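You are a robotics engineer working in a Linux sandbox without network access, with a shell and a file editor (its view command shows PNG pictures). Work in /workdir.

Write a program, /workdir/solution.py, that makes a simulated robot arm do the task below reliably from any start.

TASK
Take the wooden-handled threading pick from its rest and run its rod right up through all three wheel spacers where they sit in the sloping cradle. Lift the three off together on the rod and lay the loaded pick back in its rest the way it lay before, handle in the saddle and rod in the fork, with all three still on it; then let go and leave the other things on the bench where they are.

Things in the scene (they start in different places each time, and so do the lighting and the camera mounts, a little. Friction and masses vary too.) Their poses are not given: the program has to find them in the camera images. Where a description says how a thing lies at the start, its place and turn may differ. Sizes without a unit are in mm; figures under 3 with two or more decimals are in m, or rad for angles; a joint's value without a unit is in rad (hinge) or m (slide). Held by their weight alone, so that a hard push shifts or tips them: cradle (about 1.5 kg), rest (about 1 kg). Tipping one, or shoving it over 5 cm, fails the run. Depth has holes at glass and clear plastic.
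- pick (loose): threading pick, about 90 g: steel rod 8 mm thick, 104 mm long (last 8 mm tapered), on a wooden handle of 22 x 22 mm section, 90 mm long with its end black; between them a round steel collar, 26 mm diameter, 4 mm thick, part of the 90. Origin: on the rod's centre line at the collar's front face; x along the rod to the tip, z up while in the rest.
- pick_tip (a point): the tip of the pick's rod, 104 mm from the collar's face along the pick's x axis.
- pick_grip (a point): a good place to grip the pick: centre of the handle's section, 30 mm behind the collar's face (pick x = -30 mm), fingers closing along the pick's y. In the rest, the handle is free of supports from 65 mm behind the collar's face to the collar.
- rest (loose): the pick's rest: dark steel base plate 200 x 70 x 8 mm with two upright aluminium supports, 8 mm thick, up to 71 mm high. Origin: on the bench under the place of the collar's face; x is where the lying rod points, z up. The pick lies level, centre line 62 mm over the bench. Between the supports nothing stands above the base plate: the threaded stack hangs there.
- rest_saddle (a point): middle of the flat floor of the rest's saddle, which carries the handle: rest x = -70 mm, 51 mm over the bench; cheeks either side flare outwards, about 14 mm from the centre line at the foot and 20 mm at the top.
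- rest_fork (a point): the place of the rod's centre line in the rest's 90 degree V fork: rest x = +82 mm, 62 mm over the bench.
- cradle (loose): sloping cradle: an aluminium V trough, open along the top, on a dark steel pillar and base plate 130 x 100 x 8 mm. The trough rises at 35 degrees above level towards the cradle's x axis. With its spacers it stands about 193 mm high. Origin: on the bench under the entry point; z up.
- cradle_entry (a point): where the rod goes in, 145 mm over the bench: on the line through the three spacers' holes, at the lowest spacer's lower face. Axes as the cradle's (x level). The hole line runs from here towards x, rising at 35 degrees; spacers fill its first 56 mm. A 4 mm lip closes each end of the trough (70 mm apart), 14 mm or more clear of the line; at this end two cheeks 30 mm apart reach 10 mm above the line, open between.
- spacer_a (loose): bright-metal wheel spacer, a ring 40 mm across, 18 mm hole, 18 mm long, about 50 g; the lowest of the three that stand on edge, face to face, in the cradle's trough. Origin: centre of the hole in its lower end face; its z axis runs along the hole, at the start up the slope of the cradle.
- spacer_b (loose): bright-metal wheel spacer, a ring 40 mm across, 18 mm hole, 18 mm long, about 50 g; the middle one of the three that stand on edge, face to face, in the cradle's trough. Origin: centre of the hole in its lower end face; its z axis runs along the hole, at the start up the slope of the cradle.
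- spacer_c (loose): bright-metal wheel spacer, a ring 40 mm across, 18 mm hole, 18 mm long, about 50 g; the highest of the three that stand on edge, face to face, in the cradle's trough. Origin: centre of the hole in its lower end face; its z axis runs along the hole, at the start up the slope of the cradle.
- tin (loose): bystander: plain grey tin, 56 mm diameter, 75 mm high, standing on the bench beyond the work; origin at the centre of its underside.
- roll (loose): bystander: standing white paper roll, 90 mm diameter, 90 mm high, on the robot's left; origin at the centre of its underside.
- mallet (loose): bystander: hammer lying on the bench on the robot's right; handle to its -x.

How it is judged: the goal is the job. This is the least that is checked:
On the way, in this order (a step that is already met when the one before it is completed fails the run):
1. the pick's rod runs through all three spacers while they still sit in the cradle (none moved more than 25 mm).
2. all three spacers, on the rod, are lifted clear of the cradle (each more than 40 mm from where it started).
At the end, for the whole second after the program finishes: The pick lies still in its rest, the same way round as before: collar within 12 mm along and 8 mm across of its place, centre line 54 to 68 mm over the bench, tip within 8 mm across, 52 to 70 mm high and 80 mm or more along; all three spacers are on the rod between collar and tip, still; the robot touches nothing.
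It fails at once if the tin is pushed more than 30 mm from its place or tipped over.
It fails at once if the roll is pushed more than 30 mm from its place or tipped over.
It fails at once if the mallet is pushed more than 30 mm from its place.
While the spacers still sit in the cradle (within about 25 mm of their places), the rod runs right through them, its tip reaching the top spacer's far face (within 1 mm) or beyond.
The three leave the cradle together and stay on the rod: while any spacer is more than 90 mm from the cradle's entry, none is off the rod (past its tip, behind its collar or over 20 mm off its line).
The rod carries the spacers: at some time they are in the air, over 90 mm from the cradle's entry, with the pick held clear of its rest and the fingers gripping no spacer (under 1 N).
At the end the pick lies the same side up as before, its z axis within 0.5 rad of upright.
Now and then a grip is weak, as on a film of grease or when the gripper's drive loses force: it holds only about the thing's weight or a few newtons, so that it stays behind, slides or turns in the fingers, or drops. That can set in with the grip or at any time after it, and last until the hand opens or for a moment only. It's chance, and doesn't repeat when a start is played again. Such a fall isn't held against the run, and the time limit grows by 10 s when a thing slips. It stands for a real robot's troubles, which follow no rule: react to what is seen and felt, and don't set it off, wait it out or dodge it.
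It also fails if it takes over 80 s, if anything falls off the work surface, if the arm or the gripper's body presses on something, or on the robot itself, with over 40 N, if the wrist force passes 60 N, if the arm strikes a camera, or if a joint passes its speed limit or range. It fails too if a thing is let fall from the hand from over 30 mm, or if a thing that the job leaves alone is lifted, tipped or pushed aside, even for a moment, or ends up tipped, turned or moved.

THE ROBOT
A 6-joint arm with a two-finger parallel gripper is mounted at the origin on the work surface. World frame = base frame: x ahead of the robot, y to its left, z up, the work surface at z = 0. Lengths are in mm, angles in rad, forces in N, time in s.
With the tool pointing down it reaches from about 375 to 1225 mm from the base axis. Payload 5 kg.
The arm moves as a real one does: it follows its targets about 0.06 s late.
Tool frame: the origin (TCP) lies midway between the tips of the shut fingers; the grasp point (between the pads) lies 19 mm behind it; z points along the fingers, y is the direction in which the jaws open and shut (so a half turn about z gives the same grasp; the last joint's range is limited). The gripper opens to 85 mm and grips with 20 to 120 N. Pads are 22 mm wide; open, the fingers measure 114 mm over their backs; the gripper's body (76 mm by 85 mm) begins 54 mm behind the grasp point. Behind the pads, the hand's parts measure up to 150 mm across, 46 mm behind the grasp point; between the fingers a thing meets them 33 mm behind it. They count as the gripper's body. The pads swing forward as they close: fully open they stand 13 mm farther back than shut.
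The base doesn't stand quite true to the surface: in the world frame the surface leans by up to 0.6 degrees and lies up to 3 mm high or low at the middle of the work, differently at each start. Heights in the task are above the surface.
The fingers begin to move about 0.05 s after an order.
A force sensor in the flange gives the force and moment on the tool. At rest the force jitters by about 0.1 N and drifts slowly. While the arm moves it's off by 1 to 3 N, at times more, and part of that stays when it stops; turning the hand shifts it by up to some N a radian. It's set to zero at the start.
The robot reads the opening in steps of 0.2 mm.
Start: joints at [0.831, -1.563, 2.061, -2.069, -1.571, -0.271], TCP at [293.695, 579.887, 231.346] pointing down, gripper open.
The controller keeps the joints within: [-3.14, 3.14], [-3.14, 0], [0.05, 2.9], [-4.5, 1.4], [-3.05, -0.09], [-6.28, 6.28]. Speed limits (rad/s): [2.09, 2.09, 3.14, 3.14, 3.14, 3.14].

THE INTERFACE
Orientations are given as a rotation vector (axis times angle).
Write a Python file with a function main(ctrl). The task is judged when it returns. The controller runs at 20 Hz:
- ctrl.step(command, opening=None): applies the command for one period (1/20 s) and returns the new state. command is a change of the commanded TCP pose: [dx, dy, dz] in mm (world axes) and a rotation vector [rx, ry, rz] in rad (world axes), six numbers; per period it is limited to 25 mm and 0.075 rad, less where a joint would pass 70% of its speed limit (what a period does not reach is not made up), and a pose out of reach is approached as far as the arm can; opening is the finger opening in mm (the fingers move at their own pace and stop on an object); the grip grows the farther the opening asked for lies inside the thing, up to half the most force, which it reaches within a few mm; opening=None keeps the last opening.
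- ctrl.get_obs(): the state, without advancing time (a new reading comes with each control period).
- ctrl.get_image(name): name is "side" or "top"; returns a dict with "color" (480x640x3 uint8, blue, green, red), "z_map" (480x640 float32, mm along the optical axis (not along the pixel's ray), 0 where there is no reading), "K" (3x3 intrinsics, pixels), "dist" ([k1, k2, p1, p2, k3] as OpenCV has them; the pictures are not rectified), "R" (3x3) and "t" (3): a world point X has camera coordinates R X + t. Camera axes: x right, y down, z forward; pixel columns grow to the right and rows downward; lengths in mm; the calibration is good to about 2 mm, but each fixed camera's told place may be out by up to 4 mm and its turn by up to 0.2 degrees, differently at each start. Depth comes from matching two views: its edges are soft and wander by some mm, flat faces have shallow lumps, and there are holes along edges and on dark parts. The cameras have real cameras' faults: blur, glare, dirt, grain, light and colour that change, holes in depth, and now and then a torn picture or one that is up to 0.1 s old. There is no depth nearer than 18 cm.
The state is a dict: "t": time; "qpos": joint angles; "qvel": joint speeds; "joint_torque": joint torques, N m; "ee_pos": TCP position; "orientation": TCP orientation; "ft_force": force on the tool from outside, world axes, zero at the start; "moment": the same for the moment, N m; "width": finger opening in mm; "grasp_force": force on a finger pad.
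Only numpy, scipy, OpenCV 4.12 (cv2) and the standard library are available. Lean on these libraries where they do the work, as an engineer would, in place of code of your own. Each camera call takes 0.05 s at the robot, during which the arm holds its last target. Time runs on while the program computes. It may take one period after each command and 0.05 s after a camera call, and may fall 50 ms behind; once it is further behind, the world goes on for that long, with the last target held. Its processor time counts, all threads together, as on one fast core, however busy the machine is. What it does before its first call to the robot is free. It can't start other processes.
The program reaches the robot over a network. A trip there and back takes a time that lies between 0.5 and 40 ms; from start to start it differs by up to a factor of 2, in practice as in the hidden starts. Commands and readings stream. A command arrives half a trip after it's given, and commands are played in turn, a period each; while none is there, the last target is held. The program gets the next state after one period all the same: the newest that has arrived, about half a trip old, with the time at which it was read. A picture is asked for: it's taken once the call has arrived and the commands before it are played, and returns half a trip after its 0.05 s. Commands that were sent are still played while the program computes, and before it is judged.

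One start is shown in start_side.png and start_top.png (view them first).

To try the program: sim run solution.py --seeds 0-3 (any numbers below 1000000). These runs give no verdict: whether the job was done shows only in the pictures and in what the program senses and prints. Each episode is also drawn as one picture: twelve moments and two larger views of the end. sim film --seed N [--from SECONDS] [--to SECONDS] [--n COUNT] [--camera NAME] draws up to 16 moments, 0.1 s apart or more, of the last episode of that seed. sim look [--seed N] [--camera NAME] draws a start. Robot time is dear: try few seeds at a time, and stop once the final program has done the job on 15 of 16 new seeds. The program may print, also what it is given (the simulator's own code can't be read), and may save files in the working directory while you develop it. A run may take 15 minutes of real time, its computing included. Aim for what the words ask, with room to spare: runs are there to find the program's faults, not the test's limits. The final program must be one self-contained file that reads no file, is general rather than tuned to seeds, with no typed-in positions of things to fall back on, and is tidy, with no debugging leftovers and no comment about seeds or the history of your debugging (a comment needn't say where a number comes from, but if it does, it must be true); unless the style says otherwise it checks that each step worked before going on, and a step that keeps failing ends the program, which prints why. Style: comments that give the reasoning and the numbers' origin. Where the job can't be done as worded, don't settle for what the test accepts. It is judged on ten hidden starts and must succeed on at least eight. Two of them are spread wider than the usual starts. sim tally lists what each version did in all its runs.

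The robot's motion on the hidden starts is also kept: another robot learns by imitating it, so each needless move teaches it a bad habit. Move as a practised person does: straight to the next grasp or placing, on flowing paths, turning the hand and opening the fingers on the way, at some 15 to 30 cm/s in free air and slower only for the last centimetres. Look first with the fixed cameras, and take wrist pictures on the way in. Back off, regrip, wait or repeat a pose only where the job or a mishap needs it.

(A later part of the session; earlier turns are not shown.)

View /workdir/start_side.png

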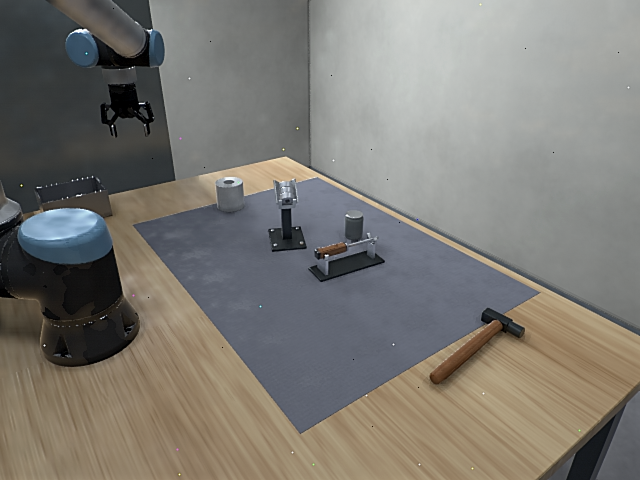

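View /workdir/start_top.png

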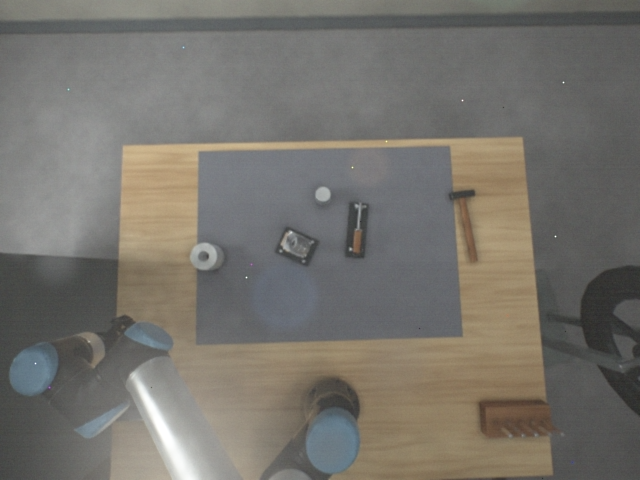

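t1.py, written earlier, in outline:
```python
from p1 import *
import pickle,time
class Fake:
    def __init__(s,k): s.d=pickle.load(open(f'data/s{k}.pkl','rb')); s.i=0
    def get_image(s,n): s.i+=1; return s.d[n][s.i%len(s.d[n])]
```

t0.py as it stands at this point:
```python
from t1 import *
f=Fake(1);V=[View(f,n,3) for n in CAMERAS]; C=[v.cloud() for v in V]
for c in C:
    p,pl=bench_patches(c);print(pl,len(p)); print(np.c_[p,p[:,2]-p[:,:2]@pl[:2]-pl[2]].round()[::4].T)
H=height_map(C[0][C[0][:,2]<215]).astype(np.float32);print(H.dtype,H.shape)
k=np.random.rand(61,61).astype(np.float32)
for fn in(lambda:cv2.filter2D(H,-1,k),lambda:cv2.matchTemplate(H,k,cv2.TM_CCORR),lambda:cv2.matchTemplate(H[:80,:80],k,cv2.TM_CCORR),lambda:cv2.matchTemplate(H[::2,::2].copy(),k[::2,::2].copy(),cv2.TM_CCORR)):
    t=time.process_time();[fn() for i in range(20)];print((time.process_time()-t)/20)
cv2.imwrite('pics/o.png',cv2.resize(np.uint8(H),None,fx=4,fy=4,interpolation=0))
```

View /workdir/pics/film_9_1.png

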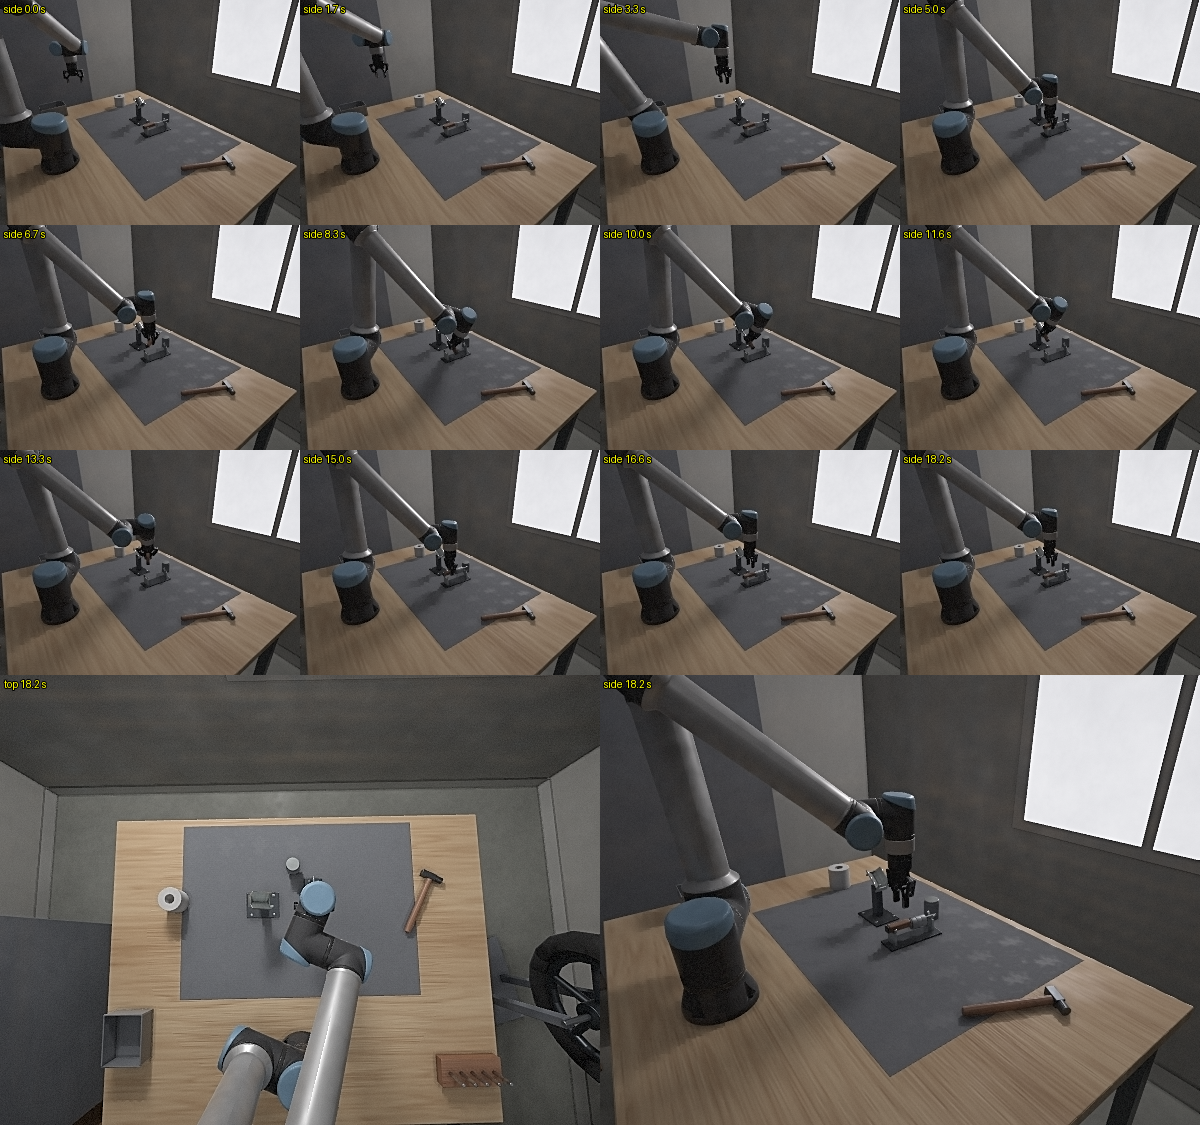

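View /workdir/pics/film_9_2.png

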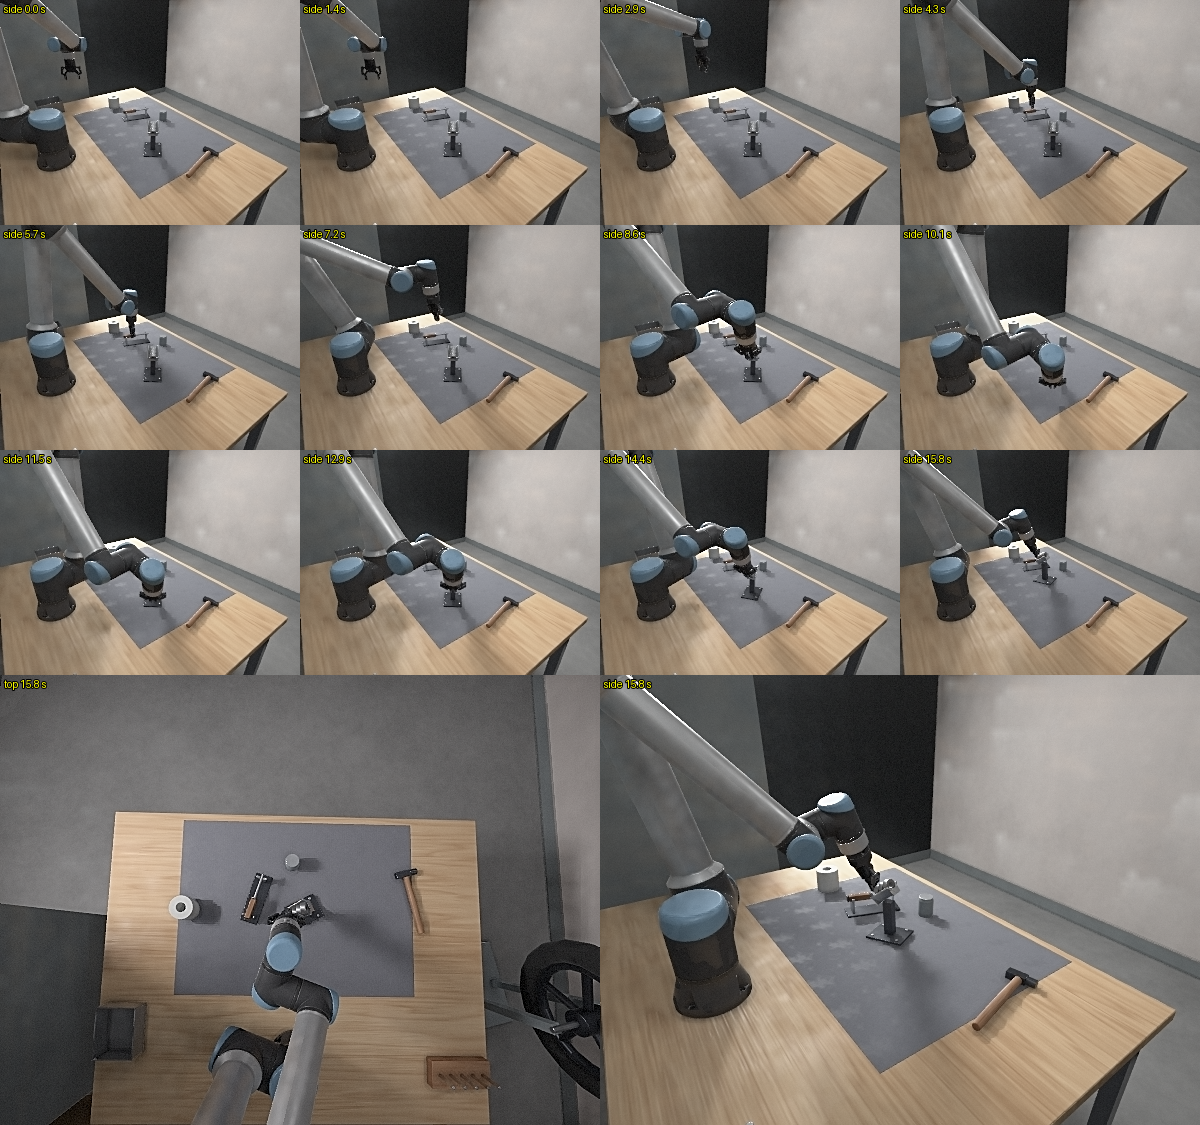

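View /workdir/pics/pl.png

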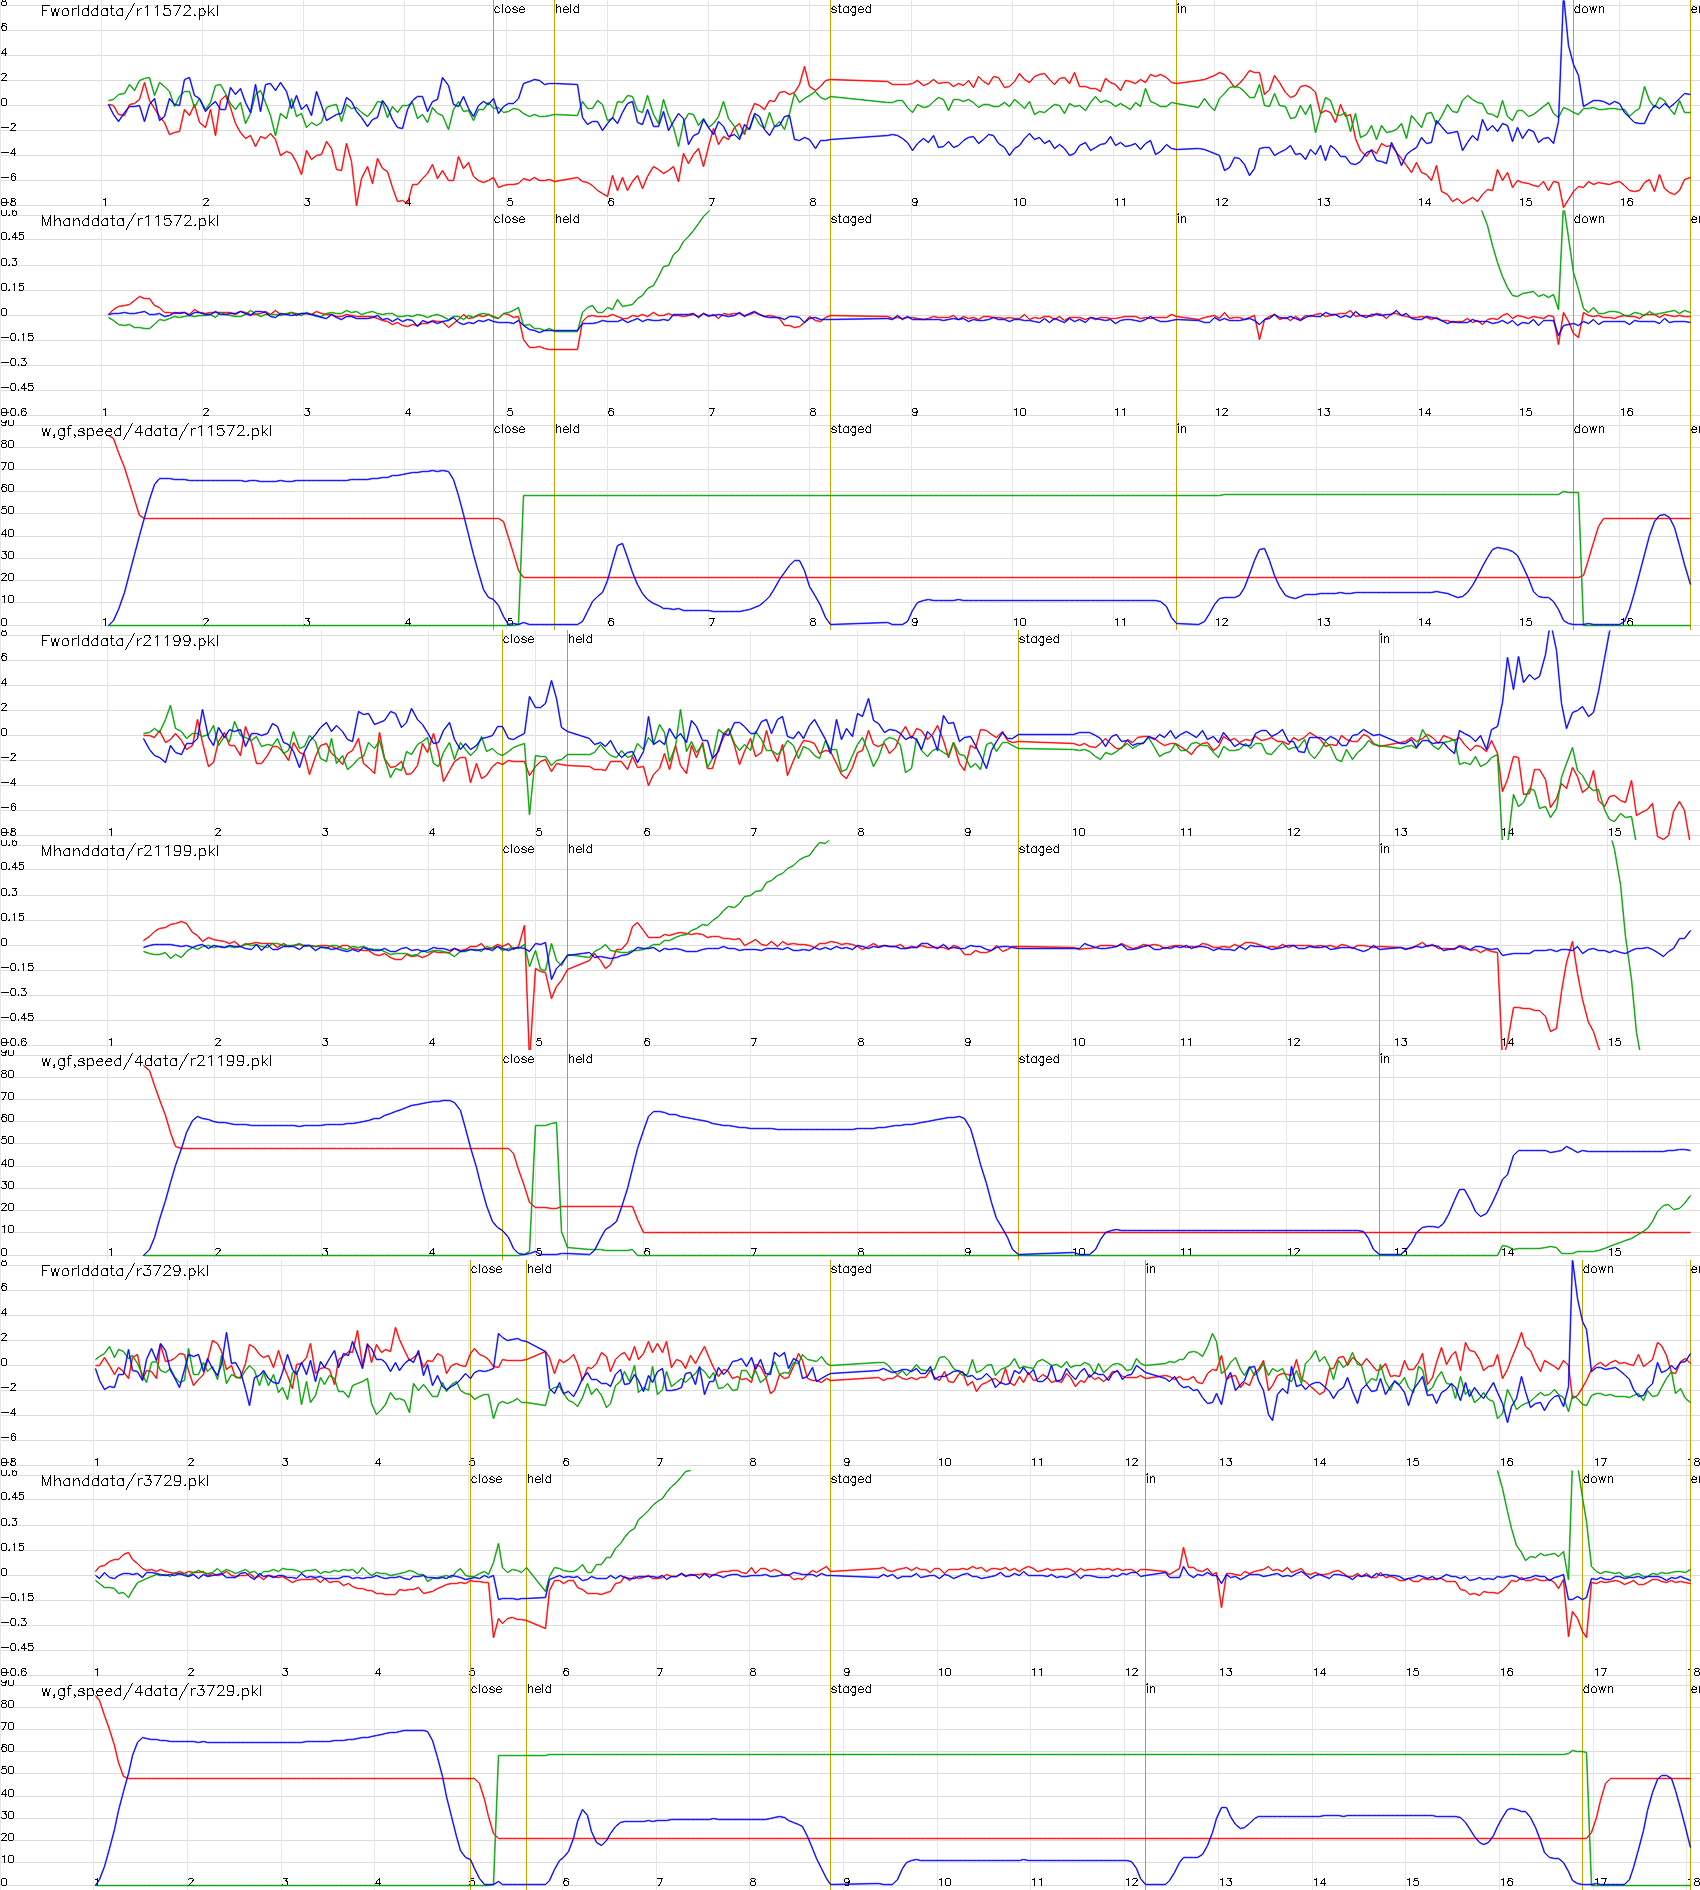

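```bash
cd /workdir; cat > t3.py <<'E'
from t1 import *
import sys
exec(open('p2.py').read())
np.set_printoptions(suppress=True,linewidth=170,precision=2)
class Rep:
    def __init__(s,shots): s.sh=list(shots)
    def get_image(s,n):
        i=[k for k,x in enumerate(s.sh) if x[0]==n][0]; _,im,s.o=s.sh.pop(i); return im
    def get_obs(s): return s.o
shapes=[Shape(REST+LYING_PICK,6),Shape(CRADLE+[STACK],35)]
rows=[]
for f in sys.argv[1:]:
    L=pickle.load(open(f,'rb'));S=Scene(Rep(L['shots']),shapes)
    for cam in CAMERAS:
        r=[];r2=[]
        for m in L['marks']:
            if m[0] in('held','staged','in','end'):
                rp=Rep(L['shots'][m[2]:]);v=View(rp,cam,3 if m[0]=='staged' else 1);H=frame(*Arm(rp).target);T=S.warp(S.x,v)@(H@frame(30) if m[0]!='end' else S.lying(S.x))
                im,ff=draw(v,[([HANDLE,ROD],T)],to_world(T,[20,0,0]),44,34,5);r.append(im)
                v.color=cv2.applyColorMap(np.uint8(np.clip((v.depth-(T[:3,3]@v.R[2]+v.t[2]))+128,0,255)),cv2.COLORMAP_TURBO).astype(np.float32)*(v.depth>0)[...,None]
                r2.append(draw(v,[([HANDLE,ROD],T)],to_world(T,[20,0,0]),44,34,5)[0])
        rows.append(np.hstack(r))
        if cam=='top': rows.append(np.hstack(r2))
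cv2.imwrite('pics/o.png',np.vstack(rows))
E
python3 t3.py data/r11572.pkl data/r3729.pkl
```

View /workdir/pics/o.png

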